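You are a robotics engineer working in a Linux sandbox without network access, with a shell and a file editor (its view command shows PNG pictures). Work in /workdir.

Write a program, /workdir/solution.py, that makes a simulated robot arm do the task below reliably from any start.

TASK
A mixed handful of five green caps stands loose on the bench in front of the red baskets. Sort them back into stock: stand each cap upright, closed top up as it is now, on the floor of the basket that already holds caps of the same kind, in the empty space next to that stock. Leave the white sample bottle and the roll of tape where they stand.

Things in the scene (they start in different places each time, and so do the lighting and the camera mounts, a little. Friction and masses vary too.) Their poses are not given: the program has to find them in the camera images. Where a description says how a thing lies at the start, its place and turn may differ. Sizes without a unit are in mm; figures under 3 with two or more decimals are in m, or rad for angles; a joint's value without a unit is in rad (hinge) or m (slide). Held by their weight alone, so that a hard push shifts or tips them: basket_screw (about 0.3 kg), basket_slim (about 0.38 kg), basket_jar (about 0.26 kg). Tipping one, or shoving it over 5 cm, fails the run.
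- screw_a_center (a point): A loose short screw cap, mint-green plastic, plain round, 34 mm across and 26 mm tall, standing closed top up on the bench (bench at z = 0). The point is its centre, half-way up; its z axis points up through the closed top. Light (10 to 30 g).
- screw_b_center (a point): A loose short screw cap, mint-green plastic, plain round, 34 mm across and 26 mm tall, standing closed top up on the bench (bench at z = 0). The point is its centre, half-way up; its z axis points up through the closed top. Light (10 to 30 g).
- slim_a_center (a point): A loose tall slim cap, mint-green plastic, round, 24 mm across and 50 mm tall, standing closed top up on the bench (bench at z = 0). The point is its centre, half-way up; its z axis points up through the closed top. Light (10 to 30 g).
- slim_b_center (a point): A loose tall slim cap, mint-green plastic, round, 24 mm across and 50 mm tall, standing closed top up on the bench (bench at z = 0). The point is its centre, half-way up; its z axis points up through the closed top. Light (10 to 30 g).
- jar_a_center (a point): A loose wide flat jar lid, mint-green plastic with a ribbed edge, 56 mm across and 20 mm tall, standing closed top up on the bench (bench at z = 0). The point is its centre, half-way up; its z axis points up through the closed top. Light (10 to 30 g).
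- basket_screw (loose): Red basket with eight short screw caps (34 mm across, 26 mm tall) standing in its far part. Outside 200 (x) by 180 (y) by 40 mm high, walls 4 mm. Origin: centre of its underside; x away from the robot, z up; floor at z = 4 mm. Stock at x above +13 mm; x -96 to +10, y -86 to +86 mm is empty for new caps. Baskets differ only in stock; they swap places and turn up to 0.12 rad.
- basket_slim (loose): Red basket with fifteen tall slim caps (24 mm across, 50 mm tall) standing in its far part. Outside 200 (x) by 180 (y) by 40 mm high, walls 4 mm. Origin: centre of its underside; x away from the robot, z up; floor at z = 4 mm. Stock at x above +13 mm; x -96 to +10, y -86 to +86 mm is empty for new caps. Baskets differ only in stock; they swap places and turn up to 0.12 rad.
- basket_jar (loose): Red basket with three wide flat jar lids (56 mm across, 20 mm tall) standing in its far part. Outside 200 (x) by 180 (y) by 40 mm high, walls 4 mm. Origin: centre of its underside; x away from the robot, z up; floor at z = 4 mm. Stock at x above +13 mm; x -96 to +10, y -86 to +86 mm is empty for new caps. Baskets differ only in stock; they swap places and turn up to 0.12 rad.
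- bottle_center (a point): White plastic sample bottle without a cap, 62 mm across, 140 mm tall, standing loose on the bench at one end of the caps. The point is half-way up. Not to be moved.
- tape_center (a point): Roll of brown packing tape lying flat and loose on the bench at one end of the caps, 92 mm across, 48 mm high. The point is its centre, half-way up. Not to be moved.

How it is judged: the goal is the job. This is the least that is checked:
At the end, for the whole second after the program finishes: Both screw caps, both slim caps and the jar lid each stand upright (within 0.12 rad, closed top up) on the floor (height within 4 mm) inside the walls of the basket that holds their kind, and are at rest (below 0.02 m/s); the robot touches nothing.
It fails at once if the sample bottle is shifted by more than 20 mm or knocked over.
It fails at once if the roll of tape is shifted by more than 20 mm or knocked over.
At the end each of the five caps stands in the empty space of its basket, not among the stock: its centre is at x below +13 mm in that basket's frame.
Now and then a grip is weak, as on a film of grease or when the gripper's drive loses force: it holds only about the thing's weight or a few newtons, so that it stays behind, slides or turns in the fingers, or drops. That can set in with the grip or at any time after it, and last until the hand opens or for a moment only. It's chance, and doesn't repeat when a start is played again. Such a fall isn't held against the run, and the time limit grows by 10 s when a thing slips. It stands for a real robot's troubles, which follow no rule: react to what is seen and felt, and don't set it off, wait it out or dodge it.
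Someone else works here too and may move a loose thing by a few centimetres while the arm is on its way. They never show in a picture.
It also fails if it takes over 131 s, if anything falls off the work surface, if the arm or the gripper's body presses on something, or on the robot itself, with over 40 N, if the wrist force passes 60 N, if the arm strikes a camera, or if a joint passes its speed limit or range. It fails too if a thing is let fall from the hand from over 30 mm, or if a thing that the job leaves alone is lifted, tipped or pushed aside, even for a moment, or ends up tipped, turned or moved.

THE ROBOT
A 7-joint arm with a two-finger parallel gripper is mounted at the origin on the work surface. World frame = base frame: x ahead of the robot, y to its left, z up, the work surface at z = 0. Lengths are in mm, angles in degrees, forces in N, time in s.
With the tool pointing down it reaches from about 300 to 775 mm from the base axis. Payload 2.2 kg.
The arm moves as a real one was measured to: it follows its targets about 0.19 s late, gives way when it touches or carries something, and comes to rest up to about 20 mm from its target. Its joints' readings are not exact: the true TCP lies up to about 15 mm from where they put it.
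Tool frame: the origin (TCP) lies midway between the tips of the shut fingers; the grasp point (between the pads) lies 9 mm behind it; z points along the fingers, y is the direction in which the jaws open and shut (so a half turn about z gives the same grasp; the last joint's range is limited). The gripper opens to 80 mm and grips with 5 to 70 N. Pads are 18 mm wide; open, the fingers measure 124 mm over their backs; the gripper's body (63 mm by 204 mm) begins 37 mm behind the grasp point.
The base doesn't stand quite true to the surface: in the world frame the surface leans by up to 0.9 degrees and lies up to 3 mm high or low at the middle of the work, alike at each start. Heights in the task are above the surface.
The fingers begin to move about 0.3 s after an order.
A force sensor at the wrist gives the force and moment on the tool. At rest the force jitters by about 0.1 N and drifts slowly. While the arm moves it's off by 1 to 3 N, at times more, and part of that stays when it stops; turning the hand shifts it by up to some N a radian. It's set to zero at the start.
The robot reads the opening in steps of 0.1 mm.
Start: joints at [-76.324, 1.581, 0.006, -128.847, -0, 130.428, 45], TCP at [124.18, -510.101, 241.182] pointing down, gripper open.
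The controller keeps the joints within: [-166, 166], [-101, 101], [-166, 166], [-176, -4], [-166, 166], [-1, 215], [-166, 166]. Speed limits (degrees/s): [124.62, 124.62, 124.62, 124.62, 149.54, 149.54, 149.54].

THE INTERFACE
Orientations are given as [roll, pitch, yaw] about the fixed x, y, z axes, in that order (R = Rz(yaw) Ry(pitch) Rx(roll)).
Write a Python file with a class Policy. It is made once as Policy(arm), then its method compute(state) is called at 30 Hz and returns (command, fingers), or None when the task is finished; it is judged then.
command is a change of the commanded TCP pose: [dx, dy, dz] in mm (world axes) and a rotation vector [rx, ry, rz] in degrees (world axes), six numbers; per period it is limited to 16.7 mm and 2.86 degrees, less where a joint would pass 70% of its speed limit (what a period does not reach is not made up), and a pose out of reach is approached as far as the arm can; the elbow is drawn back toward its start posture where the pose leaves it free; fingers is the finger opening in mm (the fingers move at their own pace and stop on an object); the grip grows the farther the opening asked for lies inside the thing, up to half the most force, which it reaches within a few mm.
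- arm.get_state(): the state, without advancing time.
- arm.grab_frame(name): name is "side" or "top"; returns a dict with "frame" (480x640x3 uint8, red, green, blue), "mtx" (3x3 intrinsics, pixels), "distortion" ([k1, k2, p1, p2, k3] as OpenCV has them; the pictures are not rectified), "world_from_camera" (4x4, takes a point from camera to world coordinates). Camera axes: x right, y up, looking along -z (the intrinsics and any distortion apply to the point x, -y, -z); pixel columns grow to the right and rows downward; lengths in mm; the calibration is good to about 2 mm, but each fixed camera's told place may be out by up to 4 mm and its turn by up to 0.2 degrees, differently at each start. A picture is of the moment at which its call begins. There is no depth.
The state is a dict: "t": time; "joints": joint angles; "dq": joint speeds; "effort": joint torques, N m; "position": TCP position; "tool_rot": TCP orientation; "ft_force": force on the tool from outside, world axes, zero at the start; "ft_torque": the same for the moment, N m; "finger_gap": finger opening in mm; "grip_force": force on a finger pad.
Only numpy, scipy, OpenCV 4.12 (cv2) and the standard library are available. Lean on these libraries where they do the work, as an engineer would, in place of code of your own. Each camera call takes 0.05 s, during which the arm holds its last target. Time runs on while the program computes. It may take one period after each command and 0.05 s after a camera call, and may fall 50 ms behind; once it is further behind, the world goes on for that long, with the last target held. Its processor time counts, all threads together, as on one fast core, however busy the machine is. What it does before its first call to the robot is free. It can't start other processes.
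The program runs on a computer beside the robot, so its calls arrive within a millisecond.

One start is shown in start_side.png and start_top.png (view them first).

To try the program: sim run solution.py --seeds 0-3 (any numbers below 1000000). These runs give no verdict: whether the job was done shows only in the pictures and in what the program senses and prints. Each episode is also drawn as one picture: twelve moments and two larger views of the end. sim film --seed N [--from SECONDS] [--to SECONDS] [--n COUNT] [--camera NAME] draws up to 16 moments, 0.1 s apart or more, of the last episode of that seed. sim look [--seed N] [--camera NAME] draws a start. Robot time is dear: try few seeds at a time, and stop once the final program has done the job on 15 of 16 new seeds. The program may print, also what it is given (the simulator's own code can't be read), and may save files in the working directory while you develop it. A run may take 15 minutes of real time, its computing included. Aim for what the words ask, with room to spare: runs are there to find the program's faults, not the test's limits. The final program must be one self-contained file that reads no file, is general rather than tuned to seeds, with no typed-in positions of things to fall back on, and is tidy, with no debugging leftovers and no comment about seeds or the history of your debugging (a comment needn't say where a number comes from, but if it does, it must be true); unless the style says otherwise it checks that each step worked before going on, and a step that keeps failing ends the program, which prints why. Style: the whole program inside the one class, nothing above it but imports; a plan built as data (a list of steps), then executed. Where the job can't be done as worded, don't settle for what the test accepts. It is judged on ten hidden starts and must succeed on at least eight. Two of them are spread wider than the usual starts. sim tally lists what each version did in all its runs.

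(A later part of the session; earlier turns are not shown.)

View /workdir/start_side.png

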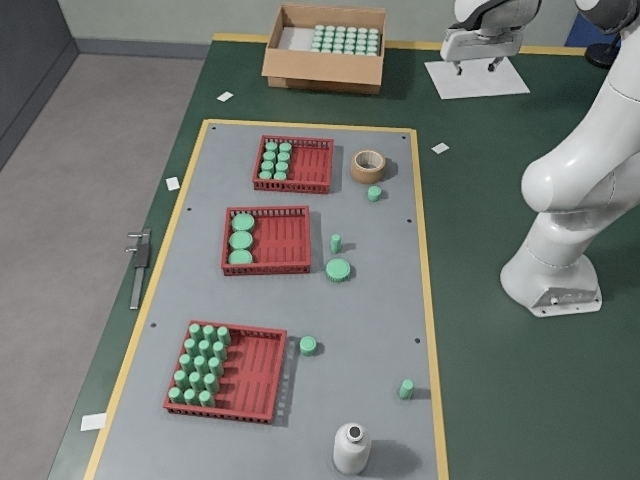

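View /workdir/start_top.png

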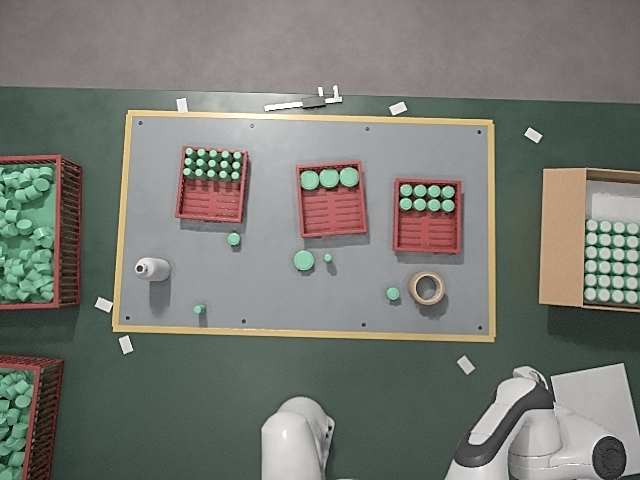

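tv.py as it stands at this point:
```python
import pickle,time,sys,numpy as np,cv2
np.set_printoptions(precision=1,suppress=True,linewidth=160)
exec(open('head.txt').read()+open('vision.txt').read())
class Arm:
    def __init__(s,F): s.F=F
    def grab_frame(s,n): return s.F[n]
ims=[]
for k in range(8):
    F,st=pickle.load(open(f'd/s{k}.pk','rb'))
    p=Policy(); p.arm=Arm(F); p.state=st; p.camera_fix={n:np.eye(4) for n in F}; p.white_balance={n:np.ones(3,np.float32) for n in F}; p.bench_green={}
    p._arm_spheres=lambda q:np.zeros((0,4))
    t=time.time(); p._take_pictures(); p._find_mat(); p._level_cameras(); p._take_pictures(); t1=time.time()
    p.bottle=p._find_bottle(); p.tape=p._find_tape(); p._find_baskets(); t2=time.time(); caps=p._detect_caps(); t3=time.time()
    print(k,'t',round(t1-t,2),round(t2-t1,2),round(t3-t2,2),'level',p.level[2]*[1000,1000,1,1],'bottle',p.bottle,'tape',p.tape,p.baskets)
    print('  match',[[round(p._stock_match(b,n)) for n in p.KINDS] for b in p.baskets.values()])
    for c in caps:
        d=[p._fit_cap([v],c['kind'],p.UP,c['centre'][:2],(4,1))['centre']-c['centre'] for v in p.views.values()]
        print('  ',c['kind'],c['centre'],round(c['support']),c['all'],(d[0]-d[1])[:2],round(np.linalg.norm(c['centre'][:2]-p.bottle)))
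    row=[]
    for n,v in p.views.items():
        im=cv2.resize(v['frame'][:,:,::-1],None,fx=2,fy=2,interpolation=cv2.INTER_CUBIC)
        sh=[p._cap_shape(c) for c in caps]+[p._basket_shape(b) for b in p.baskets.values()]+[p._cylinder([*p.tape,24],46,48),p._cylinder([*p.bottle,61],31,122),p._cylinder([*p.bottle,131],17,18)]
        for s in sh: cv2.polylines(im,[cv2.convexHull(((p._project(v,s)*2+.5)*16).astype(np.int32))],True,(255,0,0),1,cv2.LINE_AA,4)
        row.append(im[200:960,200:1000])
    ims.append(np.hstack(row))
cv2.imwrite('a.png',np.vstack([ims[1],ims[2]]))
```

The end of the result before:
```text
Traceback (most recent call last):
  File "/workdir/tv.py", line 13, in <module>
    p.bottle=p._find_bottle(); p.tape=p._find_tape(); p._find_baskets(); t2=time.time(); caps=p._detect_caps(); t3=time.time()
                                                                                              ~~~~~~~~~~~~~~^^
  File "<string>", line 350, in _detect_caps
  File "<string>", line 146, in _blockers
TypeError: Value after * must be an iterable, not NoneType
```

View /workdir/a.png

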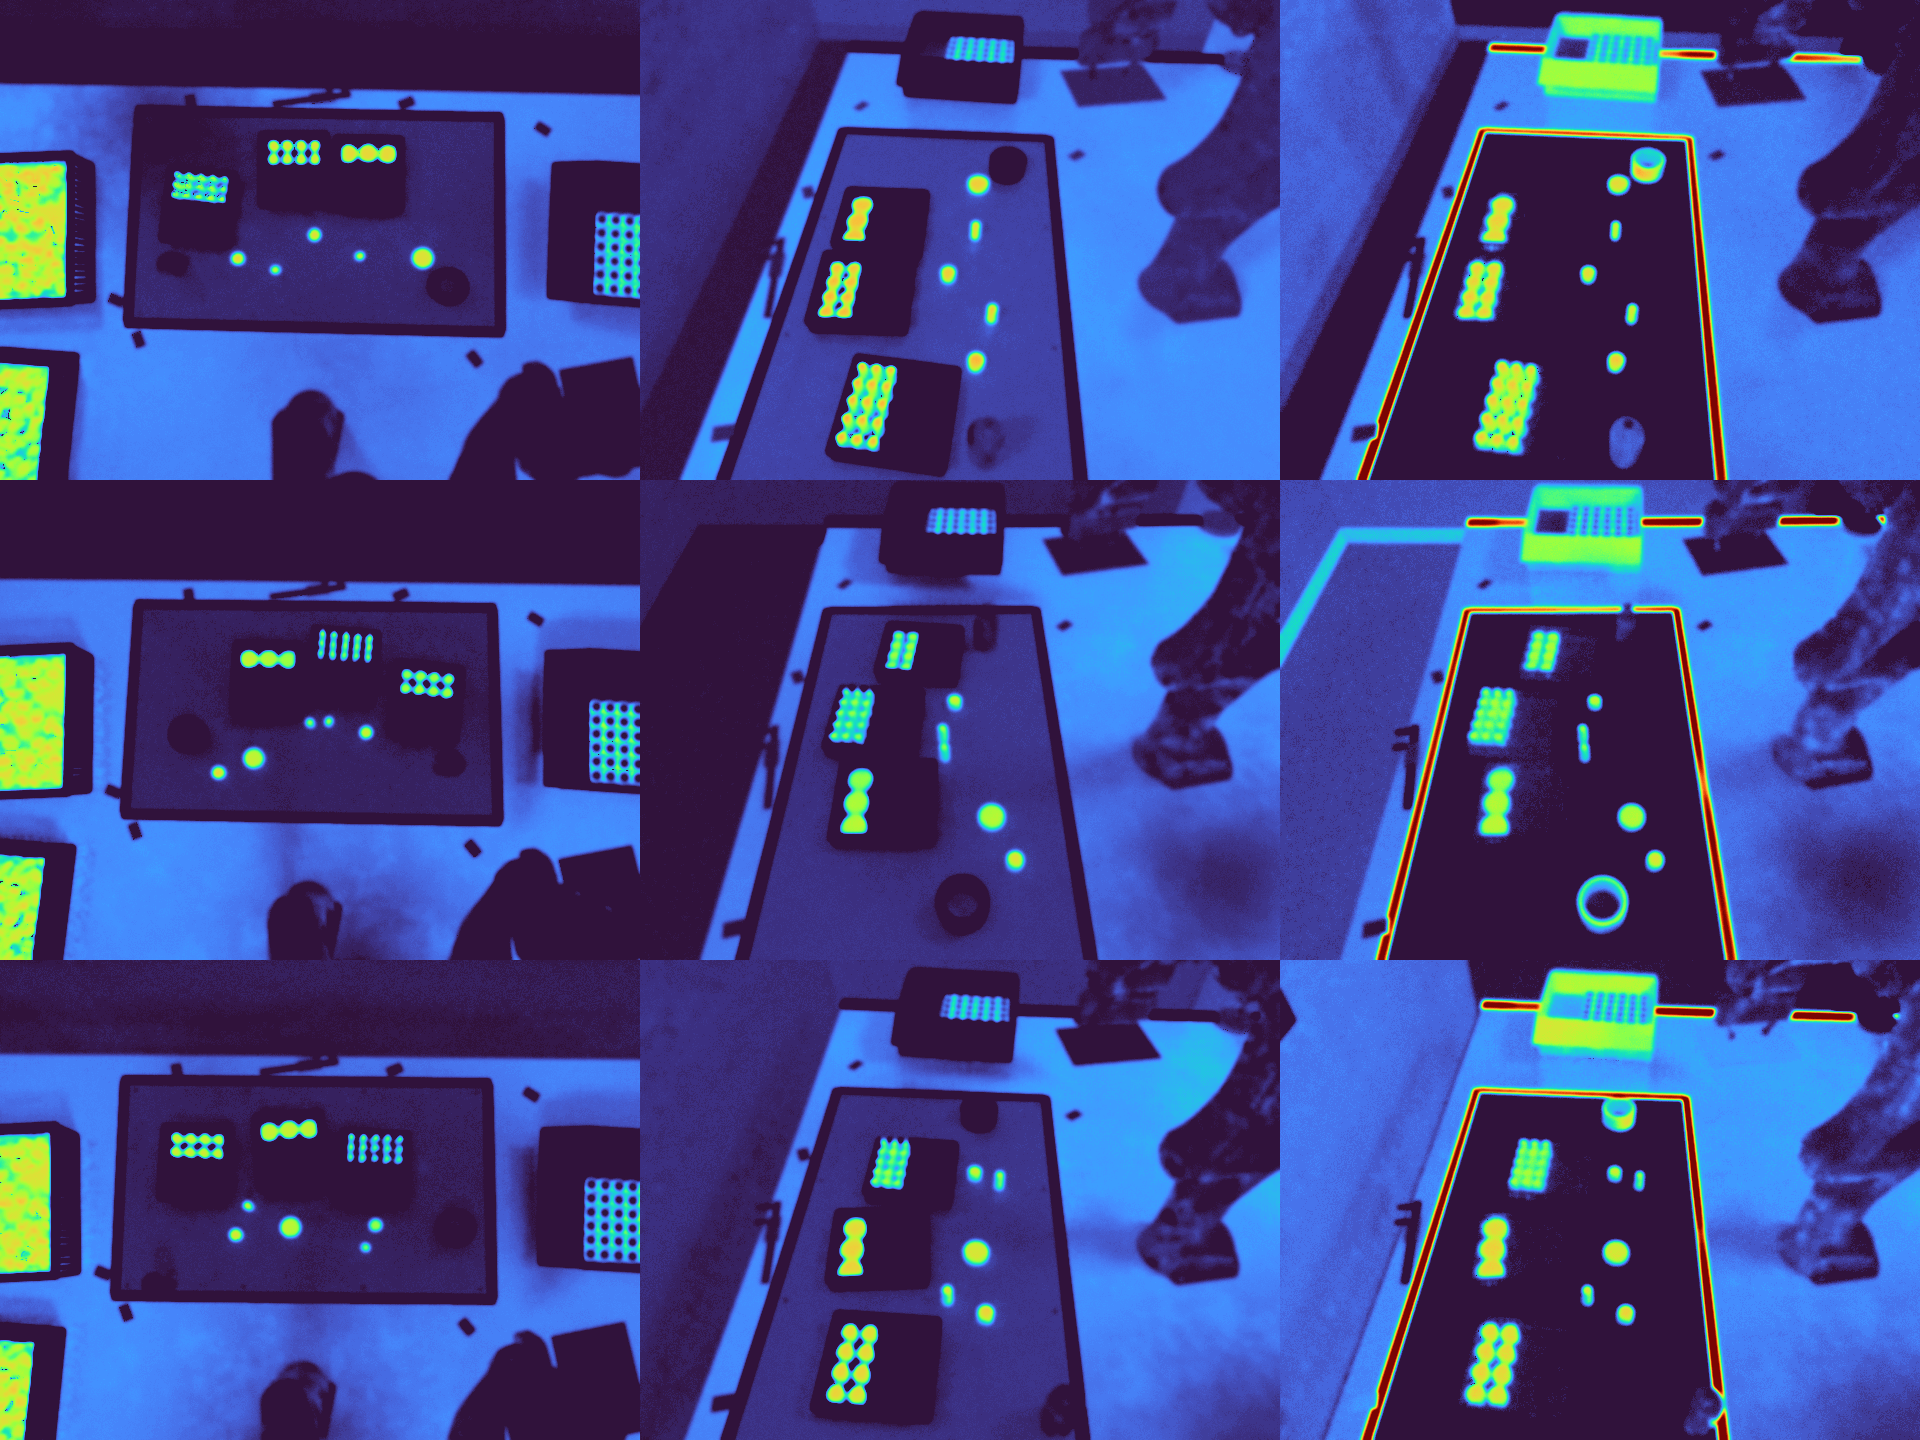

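```bash
cd /workdir; python3 - <<'E'
import pickle,numpy as np,cv2
np.set_printoptions(precision=1,suppress=True,linewidth=160)
exec(open('head.txt').read()+open('vision.txt').read())
class Arm:
    def __init__(s,F): s.F=F
    def grab_frame(s,n): return s.F[n]
for k in range(8):
    F,st=pickle.load(open(f'd/s{k}.pk','rb'))
    if k==0: print(F['top']['frame'][257:272,155:170,1])
    p=Policy(); p.arm=Arm(F);p.camera_fix={n:np.eye(4) for n in F}; p.white_balance={n:np.ones(3,np.float32) for n in F}
    p._take_pictures(); p._find_mat();p._take_pictures(); top=p.views['top']
    px,d=p._dark_spots(top,6); pl=p._unproject(top,px,0); m=p._on_mat(pl)>-60
    for a,b in zip(px[m],d[m]): print(k,a,round(b),[int(255-np.median(p._sample(top['dark'],(a+p._turn([r,0],np.arange(0,360,30)))[None]))) for r in (0,1.5,2,2.5,3,3.5,4,4.5,5)]) if k in(0,2,5) else 0
E
```

```text
[[178 176 172 170 214 255 247 244 239 239 238 238 238 241 238]
 [176 175 168 193 243 247 243 243 237 237 237 235 235 234 234]
 [178 172 181 239 249 252 255 255 237 224 222 226 221 229 224]
 [174 169 191 255 255 255 250 251 255 248 213 214 203 218 226]
 [172 175 218 255 238  57  93  65 135 245 238 200  92 183 219]
 [170 187 255 255  53  79  90  82  66 147 255 208 116 121 183]
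 [171 189 255 248  62  89 104 101  81 130 233 214 169 126 146]
 [171 189 255 200  65  94 101  96  81 119 219 211 182 101 127]
 [169 185 248 230  70  81  89  89  80 161 255 187 137 115 137]
 [171 183 240 255 171 102  92  95 154 224 226 191  75 129 151]
 [171 172 213 241 253 194 176 189 244 245 175 118  74 119 156]
 [172 173 191 222 220 208 245 234 193 158 147 119 116 148 160]
 [176 170 169 198 221 214 211 193 135 110 118 144 145 170 168]
 [174 174 168 171 209 219 210 193 154 143 149 151 153 167 170]
 [175 174 172 168 165 208 217 208 168 174 175 173 168 171 165]]
0 [149.7 119.3] 28 [254, 182, 200, 235, 247, 245, 243, 242, 241]
0 [260.5 121.5] 45 [136, 129, 156, 185, 194, 192, 191, 190, 189]
0 [375.5 123.5] 78 [33, 89, 127, 159, 173, 171, 169, 167, 165]
0 [487.7 125.5] 70 [32, 81, 124, 149, 161, 159, 157, 155, 154]
0 [139.4 313.2] 81 [45, 82, 127, 164, 174, 172, 170, 169, 167]
0 [253.6 315.6] 66 [70, 96, 126, 157, 172, 174, 172, 171, 171]
0 [372.5 318.6] 59 [69, 96, 125, 154, 166, 166, 164, 162, 162]
0 [488.4 321.5] 62 [31, 79, 109, 135, 144, 145, 145, 144, 143]
2 [474.6 127. ] 69 [45, 80, 120, 143, 156, 157, 155, 153, 151]
2 [131.5 127.6] 80 [42, 74, 116, 167, 177, 173, 170, 167, 167]
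2 [245.  127.5] 75 [41, 88, 128, 160, 172, 169, 167, 165, 164]
2 [361.5 127.4] 59 [71, 102, 126, 152, 166, 166, 164, 162, 161]
2 [482.4 324.6] 57 [71, 98, 123, 145, 160, 164, 163, 161, 161]
2 [364.5 325.5] 61 [82, 104, 132, 162, 174, 175, 174, 173, 172]
2 [242.5 326. ] 43 [132, 132, 144, 169, 187, 192, 191, 189, 188]
5 [148.4 132.5] 66 [51, 75, 114, 150, 157, 154, 152, 151, 149]
5 [257.2 133.6] 60 [55, 87, 114, 142, 152, 151, 149, 147, 147]
5 [370.4 134.5] 57 [37, 79, 112, 137, 146, 144, 141, 139, 138]
5 [481.4 136.1] 72 [39, 80, 127, 151, 158, 157, 156, 153, 152]
5 [136.1 323.9] 78 [46, 82, 129, 162, 169, 169, 167, 165, 164]
5 [250.4 325.8] 59 [73, 96, 123, 149, 164, 165, 163, 162, 161]
5 [369.5 328.4] 56 [104, 121, 145, 172, 183, 184, 183, 181, 180]
5 [485.8 330.4] 67 [67, 103, 137, 166, 177, 178, 177, 176, 174]
```

```bash
cd /workdir; python3 - <<'E'
s=open('vision.txt').read()
a=s.index('    def _find_bottle'); b=s.index('    def _find_tape')
s=s[:a]+'''    def _find_bottle(self, near=None):
        """The bottle's place from its dark mouth in a white rim, or None if that is not seen."""
        top = self.views["top"]
        radius = np.hypot(*np.mgrid[-5:6, -5:6])
        mouth, rim = radius < 2.5, np.abs(radius - 3.9) < 0.6
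        contrast = cv2.filter2D(top["dark"], -1, mouth / mouth.sum() - rim / rim.sum())
        contrast[(top["red"] > 10) | (top["green"] > 20)] = 0
        pixels = np.argwhere((contrast == cv2.dilate(contrast, None)) & (contrast > 65))[:, ::-1]
        for pixel in sorted(pixels, key=lambda p: -contrast[p[1], p[0]]):
            place = self._unproject(top, pixel, self.BOTTLE_HEIGHT)
            if self._on_mat(place) > -25 if near is None else np.hypot(*(place[0, :2] - near)) < 50:
                print('bottle', contrast[pixel[1], pixel[0]], sorted(contrast[pixels[:,1],pixels[:,0]][self._on_mat(self._unproject(top, pixels, 140))>-25]))
                return place[0, :2]
        return None

'''+s[b:]
s=s.replace('''    def _dark_spots(self, view, size):
        """Pixels and depths of the dark spots of about this width that are light all round."""
        dark = cv2.GaussianBlur(view["dark"], (0, 0), size / 5)
        ring = np.zeros((2 * size + 1, 2 * size + 1), np.uint8)
        cv2.circle(ring, (size, size), round(0.7 * size), 1)
        depth = dark - cv2.dilate(view["dark"], ring)
''','''    @staticmethod
    def _dark_spots(view):
        """Pixels of the small dark spots that are light all round."""
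        ring = cv2.circle(np.zeros((11, 11), np.uint8), (5, 5), 5, 1)
        depth = cv2.GaussianBlur(view["dark"], (0, 0), 1.2) - cv2.dilate(view["dark"], ring)
''').replace('''        index = np.arange(1, count + 1)
        pixels = np.reshape(ndimage.center_of_mass(depth, labels, index), (-1, 2))[:, ::-1]
        return pixels, np.array(ndimage.maximum(depth, labels, index))
''','''        centres = ndimage.center_of_mass(depth, labels, np.arange(1, count + 1))
        return np.reshape(centres, (-1, 2))[:, ::-1]
''').replace("self._dark_spots(view, 7)[0]","self._dark_spots(view)")
s=s.replace("        self.level, (self","        print('lev',paired.sum(),np.abs(fit.fun[:-15]).max(),fit.fun[:-15].std(),fit.nfev)\n        self.level, (self")
open('vision.txt','w').write(s)
E
python3 tv.py
```

View /workdir/a.png

```text
lev 6 0.3758245530618102 0.1793246201865951 6
bottle 150.47961 [np.float32(65.323135), np.float32(67.67256), np.float32(68.05125), np.float32(68.86507), np.float32(68.89626), np.float32(70.16895), np.float32(70.62639), np.float32(71.38378), np.float32(71.67486), np.float32(73.05598), np.float32(73.97821), np.float32(74.77125), np.float32(75.09797), np.float32(75.23161), np.float32(75.90585), np.float32(77.51866), np.float32(77.67313), np.float32(78.37261), np.float32(78.39488), np.float32(79.138916), np.float32(79.30672), np.float32(79.464134), np.float32(81.045746), np.float32(81.17199), np.float32(81.265564), np.float32(81.525444), np.float32(81.77345), np.float32(82.069), np.float32(82.1967), np.float32(82.94666), np.float32(83.11746), np.float32(83.286766), np.float32(83.6432), np.float32(83.92535), np.float32(84.58622), np.float32(85.480255), np.float32(86.88218), np.float32(86.92375), np.float32(87.9336), np.float32(88.67764), np.float32(88.80237), np.float32(95.872894), np.float32(102.47413), np.float32(103.250824), np.float32(150.47961)]
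0 t 0.24 0.17 0.11 level [ 6.6  4.7  1.  -3.9] bottle [418. 389.] tape [ 374.  -379.7] {'jar': array([ 690.7, -150. ,    0. ]), 'slim': array([585.7, 330. ,  -4.8]), 'screw': array([699.7,  62. ,   0.8])}
  match [[119, 87, 342], [114, 179, 142], [529, 233, 173]]
   jar [ 452.4 -310.6   10. ] 35 [21, 18, 34] [-0.5  0. ] 700
   screw [439.1 217.4  13. ] 32 [34, 27, 10] [ 0.2 -0.2] 173
   screw [511.7  -0.2  13. ] 33 [33, 26, 11] [-0.8 -0.8] 400
   slim [ 453.6 -129.2   25. ] 29 [17, 30, 9] [ 0.5 -1.5] 519
   slim [409.5 107.7  25. ] 28 [17, 29, 8] [ 0.2 -2. ] 281
lev 4 0.495702465070979 0.3320150303178442 7
bottle 146.01645 [np.float32(65.4686), np.float32(65.50143), np.float32(65.60434), np.float32(66.05032), np.float32(66.32176), np.float32(66.57231), np.float32(67.333), np.float32(67.649216), np.float32(68.53817), np.float32(69.1974), np.float32(69.458435), np.float32(69.873055), np.float32(70.22357), np.float32(70.37868), np.float32(70.71424), np.float32(71.659904), np.float32(74.97405), np.float32(75.241035), np.float32(76.37457), np.float32(78.39261), np.float32(79.03098), np.float32(83.49057), np.float32(84.236374), np.float32(84.8822), np.float32(85.51758), np.float32(85.64138), np.float32(86.28271), np.float32(86.36922), np.float32(86.63473), np.float32(86.96436), np.float32(87.38496), np.float32(87.76826), np.float32(88.160515), np.float32(90.86316), np.float32(92.66939), np.float32(94.14301), np.float32(94.67998), np.float32(95.63156), np.float32(98.90989), np.float32(99.015785), np.float32(99.29469), np.float32(146.01645)]
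1 t 0.32 0.16 0.08 level [ 4.2 -2.4  1.  -2.9] bottle [ 286.5 -281.6] tape None {'jar': array([656.8, 196.3,  -4.8]), 'screw': array([ 647.8, -313.7,   -5.6]), 'slim': array([ 692.8, -103.7,   -6. ])}
  match [[108, 84, 330], [401, 114, 180], [210, 524, 37]]
   jar [ 421.9 -242.    10. ] 33 [20, 17, 33] [ 0. -1.] 141
   screw [578.   42.8  13. ] 31 [33, 26, 10] [ 0.8 -0.8] 436
   slim [ 363.1 -347.8   25. ] 27 [18, 29, 10] [ 0.8 -1.5] 101
Traceback (most recent call last):
  File "/workdir/tv.py", line 22, in <module>
    sh=[p._cap_shape(c) for c in caps]+[p._basket_shape(b) for b in p.baskets.values()]+[p._cylinder([*p.tape,24],46,48),p._cylinder([*p.bottle,61],31,122),p._cylinder([*p.bottle,131],17,18)]
                                                                                                     ^^^^^^^^^^^^
TypeError: Value after * must be an iterable, not NoneType
```

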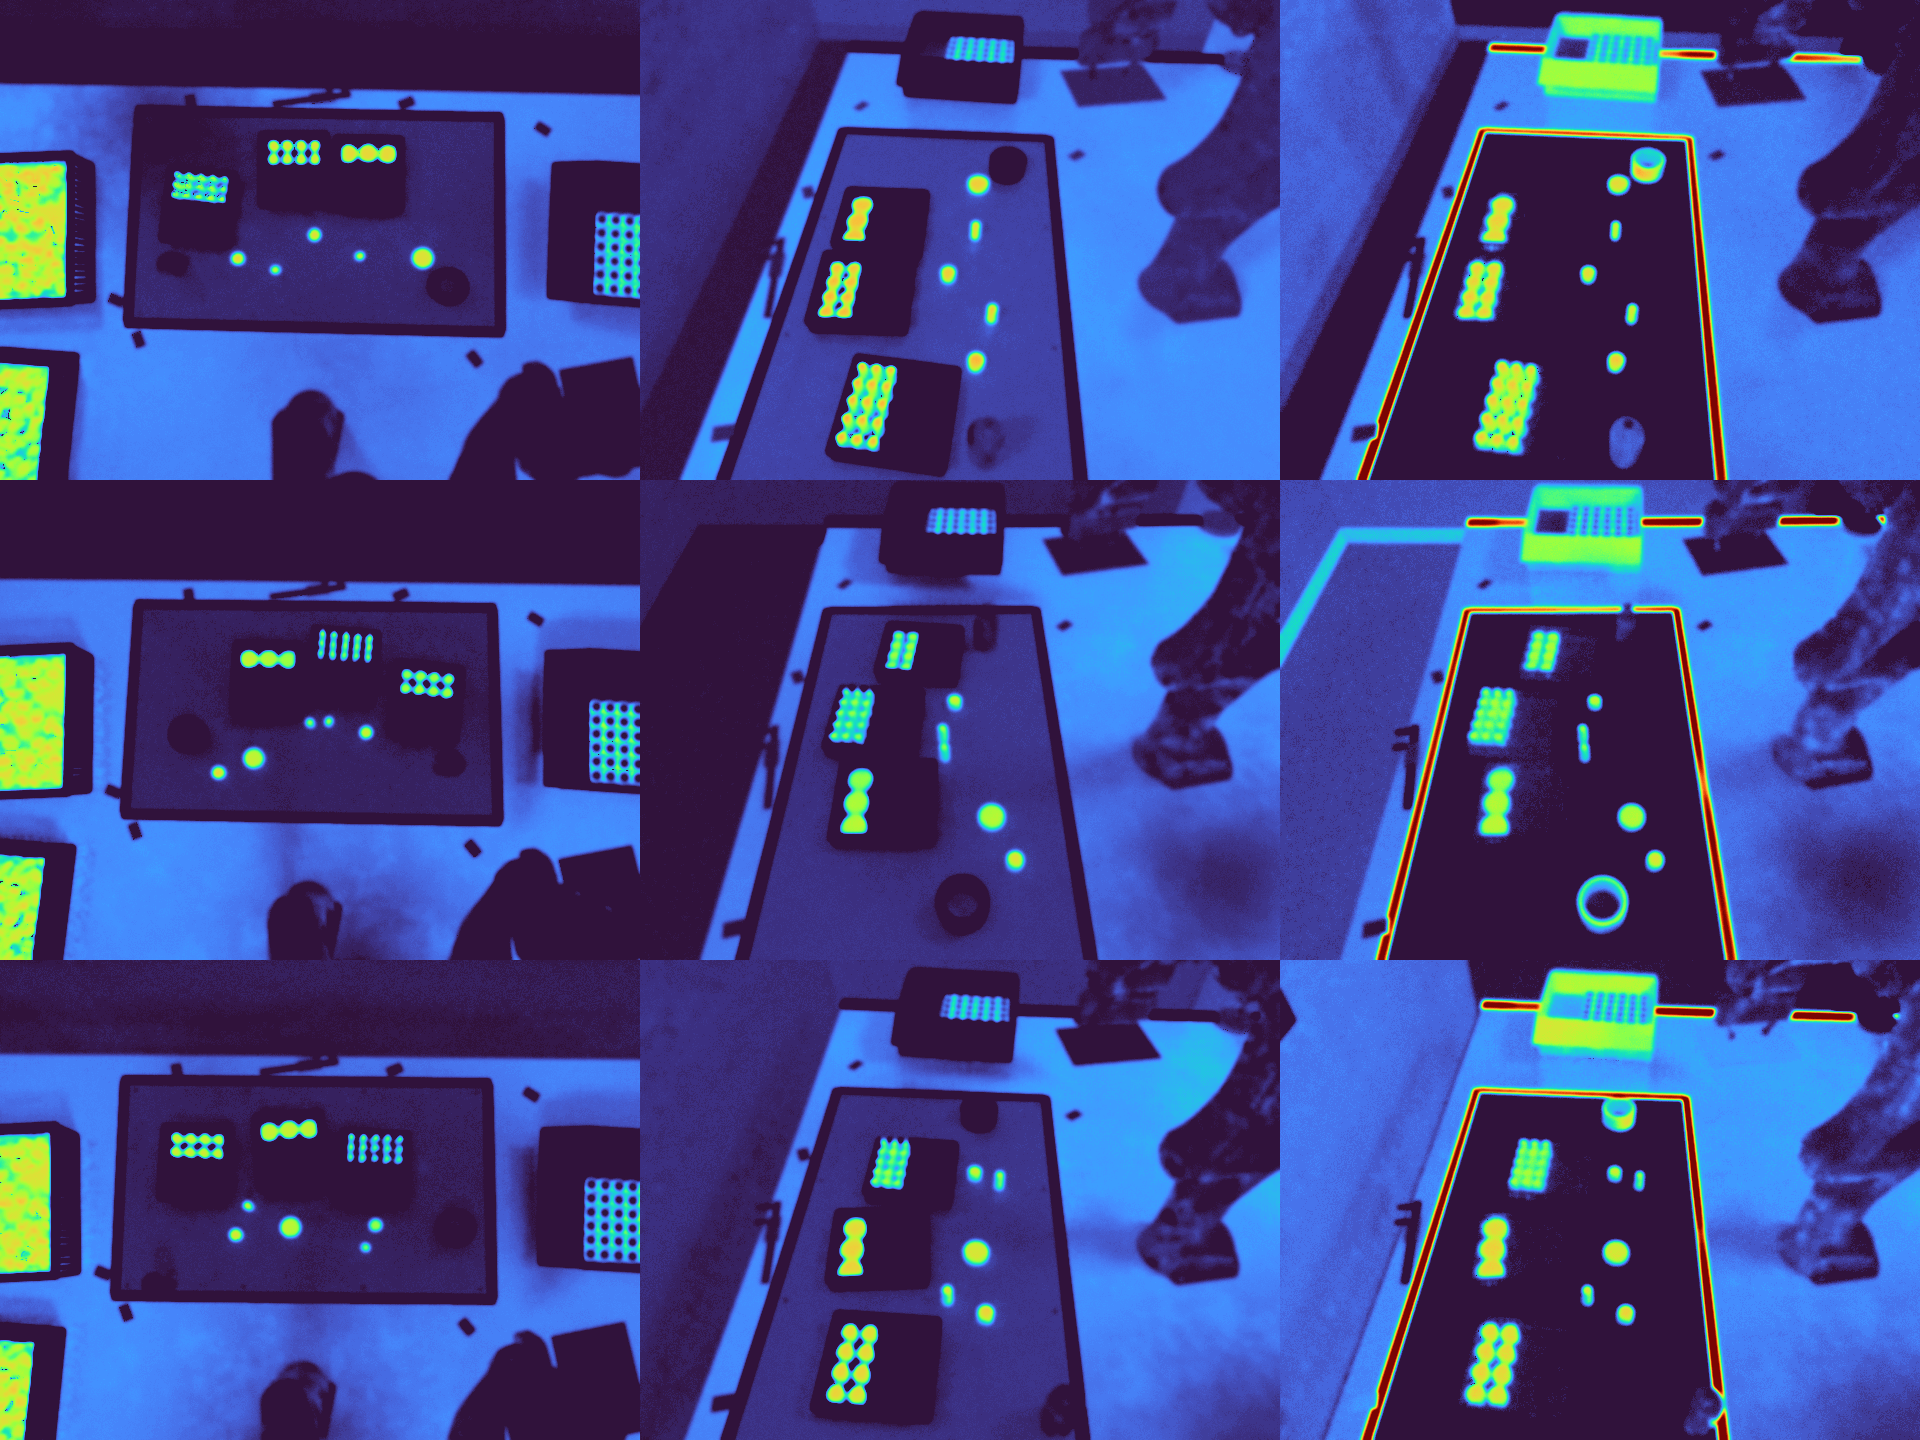

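```bash
cd /workdir; python3 - <<'E'
s=open('vision.txt').read()
s=s.replace('''        contours, _ = cv2.findContours((top["yellow"] > 35).astype(np.uint8), cv2.RETR_EXTERNAL,
                                       cv2.CHAIN_APPROX_SIMPLE)
''','''        stripes = cv2.morphologyEx(top["yellow"], cv2.MORPH_TOPHAT, np.ones((15, 15))) > 15
        stripes = cv2.morphologyEx(stripes.astype(np.uint8), cv2.MORPH_CLOSE, np.ones((5, 5)))
        contours, _ = cv2.findContours(stripes, cv2.RETR_EXTERNAL, cv2.CHAIN_APPROX_SIMPLE)
        self.dbg=stripes
''').replace('np.where(r > g - 15, g - b, 0)','np.maximum(np.minimum(g - b, r - b), 0)').replace('profile = self._sample(top["green_on_red"], pixels)','profile = self._sample(top["dark"], pixels)')
s=s.replace("sorted(contrast[pixels[:,1],pixels[:,0]][self._on_mat(self._unproject(top, pixels, 140))>-25])","np.sort(contrast[pixels[:,1],pixels[:,0]][self._on_mat(self._unproject(top, pixels, 140))>-25])[-3:]")
s=s.replace('''        contrast[(top["red"] > 10) | (top["green"] > 20)] = 0
''','''        coloured = ((top["red"] > 15) | (top["green"] > 25)).astype(np.uint8)
        contrast[cv2.dilate(coloured, np.ones((7, 7))) > 0] = 0
''')
open('vision.txt','w').write(s)
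s=open('tv.py').read()
s=s.replace("    row=[]\n","    row=[];D.append(p.dbg*255);print('  mat',p.mat.min(0),p.mat.max(0))\n").replace("ims=[]","ims=[];D=[]")+"cv2.imwrite('b.png',np.vstack([np.hstack(D[:4]),np.hstack(D[4:])])[::2,::2])\n"
open('tv.py','w').write(s)
E
rm a.png; python3 tv.py
```

View /workdir/a.png

View /workdir/b.png

```text
lev 6 0.37650111751101384 0.1802471925023171 6
bottle 150.47961 [ 81.   81.5 150.5]
0 t 0.24 0.22 0.11 level [ 6.6  4.6  1.  -3.8] bottle [418. 389.] tape [ 374.  -379.8] {'jar': array([ 690.6, -149.8,    0. ]), 'slim': array([585.6, 330.2,  -4.8]), 'screw': array([699.6,  62.2,   0.8])}
  match [[358, 219, 1123], [1016, 1707, 256], [1996, 1023, 534]]
   jar [ 452.4 -310.6   10. ] 35 [21, 18, 34] [-0.5 -0.2] 700
   screw [439.2 217.3  13. ] 32 [33, 26, 10] [0.2 0. ] 173
   screw [511.7  -0.2  13. ] 33 [33, 25, 10] [-0.8 -0.8] 400
   slim [ 453.4 -129.    25. ] 28 [17, 30, 9] [ 0.5 -1.5] 519
   slim [409.5 107.7  25. ] 28 [16, 29, 8] [ 0.2 -2. ] 281
  mat [ 231.6 -552.8    0. ] [890.8 548.7   0. ]
lev 6 0.8460412995062175 0.4835468677661061 6
bottle 145.68155 [ 65.5  69.8 145.7]
1 t 0.2 0.13 0.14 level [ 3.7 -2.2  1.  -1.9] bottle [ 286.3 -281.8] tape [413.  355.7] {'jar': array([657.1, 196.3,  -4.8]), 'screw': array([ 648.1, -313.7,   -5.6]), 'slim': array([ 693.1, -103.7,   -6. ])}
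  match [[337, 225, 1075], [1584, 761, 466], [1251, 2270, 337]]
   jar [ 421.8 -242.    10. ] 33 [20, 18, 33] [-0.2 -0.5] 141
   screw [578.3  42.7  13. ] 32 [33, 26, 11] [1.2 0. ] 437
   screw [459.6  88.5  13. ] 31 [33, 26, 10] [ 0.5 -0.5] 409
   slim [ 363.2 -348.    25. ] 27 [19, 29, 10] [ 1. -1.] 101
   slim [286.9 319.9  25. ] 28 [16, 27, 7] [ 0.2 -1.2] 602
  mat [ 236.1 -549.7    0. ] [895.8 551.2   0. ]
lev 7 25.815109604468287 6.830683909668441 7
bottle 133.88092 [ 74.7  76.9 133.9]
2 t 0.26 0.24 0.18 level [ 7.3 -2.2  1.  -4.5] bottle [454.3 441.1] tape [ 428.5 -354. ] {'jar': array([ 614.6, -303. ,   -6.8]), 'screw': array([685.6, 195. ,  -6.8]), 'slim': array([720.6, -33. ,   2.8])}
  match [[360, 270, 1035], [1888, 971, 531], [1393, 2567, 350]]
   jar [ 564.5 -128.8   10. ] 35 [19, 18, 35] [ 0.2 -0.2] 580
   screw [542.9 -23.   13. ] 33 [34, 26, 11] [-0.5  0. ] 472
   screw [ 317.9 -317.9   13. ] 32 [32, 25, 11] [-0.2 -1. ] 771
   slim [478.1 369.4  25. ] 23 [15, 25, 8] [-1.2 -0.8] 75
   slim [436.  207.3  25. ] 26 [16, 27, 8] [-0.5 -2. ] 234
  mat [ 234.6 -548.     0. ] [893.2 553.2   0. ]
lev 6 1.4063091410094688 0.6351753613578972 7
bottle 156.22838 [ 80.8  86.2 156.2]
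3 t 0.26 0.14 0.08 level [ 7.3 -4.7  1.  -5.2] bottle [490.6 394.1] tape [ 371.9 -388. ] {'jar': array([ 612.9, -339.7,    0.4]), 'screw': array([678.9, -79.7,   6. ]), 'slim': array([623.9, 182.3,  -1.6])}
  match [[349, 307, 1020], [2012, 1070, 591], [1253, 2288, 351]]
   jar [ 496.7 -183.8   10. ] 35 [20, 18, 35] [ 0.  -0.5] 578
   screw [566.5 334.2  13. ] 32 [31, 25, 10] [-1.5  1.8] 97
   screw [ 458.4 -313.9   13. ] 32 [32, 25, 12] [-0.2 -0.5] 709
   slim [474.4 114.7  25. ] 29 [17, 29, 9] [-0.8 -1.5] 280
   slim [505.6  27.7  25. ] 29 [19, 30, 9] [ 0. -2.] 367
  mat [ 227.9 -541.7    0. ] [885.8 559.3   0. ]
lev 6 1.3675257035218433 0.5900858764773592 6
bottle 134.69107 [ 72.8  73.4 134.7]
4 t 0.18 0.13 0.08 level [ 4.8 -2.5  1.  -3.1] bottle [ 324.  -268.5] tape [422.5 464.9] {'jar': array([675.6, -55.9,  -4. ]), 'slim': array([ 617.6, -331.9,   -6.4]), 'screw': array([580.6, 328.1,  -3.2])}
  match [[338, 186, 1042], [853, 1657, 171], [1822, 988, 465]]
   screw [ 465.9 -221.4   13. ] 32 [33, 24, 12] [0.2 0. ] 150
   screw [513.8  33.7  13. ] 32 [34, 25, 11] [0.2 0.2] 357
   jar [312.9 367.6  10. ] 31 [16, 17, 32] [1.  0.5] 636
   slim [ 370.2 -322.1   25. ] 26 [18, 28, 10] [ 0.5 -0.8] 71
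   slim [416.   75.2  25. ] 29 [17, 30, 9] [ 0.8 -2.2] 356
  mat [ 229.6 -547.9    0. ] [888.2 548.7   0. ]
lev 6 1.1242239413998945 0.5263687331871654 8
bottle 157.31618 [ 73.3  73.7 157.3]
5 t 0.19 0.12 0.07 level [ 7.5 -4.8  1.  -4.1] bottle [ 401.8 -377.9] tape [475.2 350.3] {'jar': array([638.9, 129.5,  -0.4]), 'screw': array([ 581.9, -326.5,   -6. ]), 'slim': array([681.9, -89.5,  -4.4])}
  match [[251, 131, 838], [1471, 717, 442], [913, 1852, 177]]
   jar [410.4 162.8  10. ] 24 [15, 14, 25] [ 0.  -0.5] 541
   screw [369.6 261.6  13. ] 23 [25, 21, 7] [ 1.  -1.5] 640
   screw [ 489.7 -155.6   13. ] 24 [25, 22, 8] [ 0.  -0.5] 239
   slim [517.3 -47.4  25. ] 17 [10, 18, 5] [ 2.  -4.2] 350
   slim [512.9   3.2  25. ] 16 [9, 17, 5] [1.2 2. ] 397
  mat [ 226.9 -549.5   -0. ] [885.9 549.2   0. ]
lev 6 0.8667154034738392 0.4910192692233877 8
bottle 151.43146 [ 71.8  77.3 151.4]
6 t 0.2 0.11 0.07 level [ 3.1 -1.2  1.  -1.8] bottle [289.5 386.2] tape [ 446.7 -427.5] {'jar': array([662.7,  39.8,   4.8]), 'screw': array([622.7, 307.8,  -2. ]), 'slim': array([ 612.7, -196.2,   -2.4])}
  match [[278, 119, 895], [1400, 625, 402], [806, 1503, 230]]
   jar [444.6  37.4  10. ] 25 [15, 15, 27] [0.8 0. ] 382
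   screw [422.4 190.9  13. ] 23 [24, 22, 7] [ 1.2 -1.2] 236
   screw [ 453.4 -201.7   13. ] 21 [23, 20, 7] [0.  0.2] 610
   slim [503.4 156.8  25. ] 15 [12, 18, 6] [ 0.5 -3.5] 314
   slim [ 391.7 -171.6   25. ] 16 [11, 17, 6] [ 1.5 -1. ] 567
  mat [ 227.7 -553.2    0. ] [889.4 550.8   0. ]
lev 6 1.2055931916834848 0.6807097918903857 6
bottle 162.91786 [ 76.3  81.8 162.9]
7 t 0.18 0.11 0.09 level [ 7.9  0.2  1.  -4.4] bottle [ 445.6 -365. ] tape [434.9 379.3] {'jar': array([ 703.5, -151. ,   -3.2]), 'screw': array([637.5, 312. ,  -3.6]), 'slim': array([684.5,  81. ,   4.4])}
  match [[285, 152, 979], [1850, 942, 483], [1079, 2020, 234]]
   jar [467.9 216.8  10. ] 34 [17, 18, 33] [-0.2  2.2] 582
   screw [544.5 -66.2  13. ] 32 [31, 23, 10] [-0.8 -0.2] 315
   screw [457.4  19.7  13. ] 34 [31, 23, 10] [-0.8  0.8] 385
   slim [ 510.8 -171.8   25. ] 26 [16, 27, 8] [-0.2 -0.5] 204
   slim [ 491.2 -106.8   25. ] 27 [16, 27, 8] [ 0.5 -1.2] 262
  mat [ 229.5 -551.     0. ] [888.6 547.4   0. ]
```

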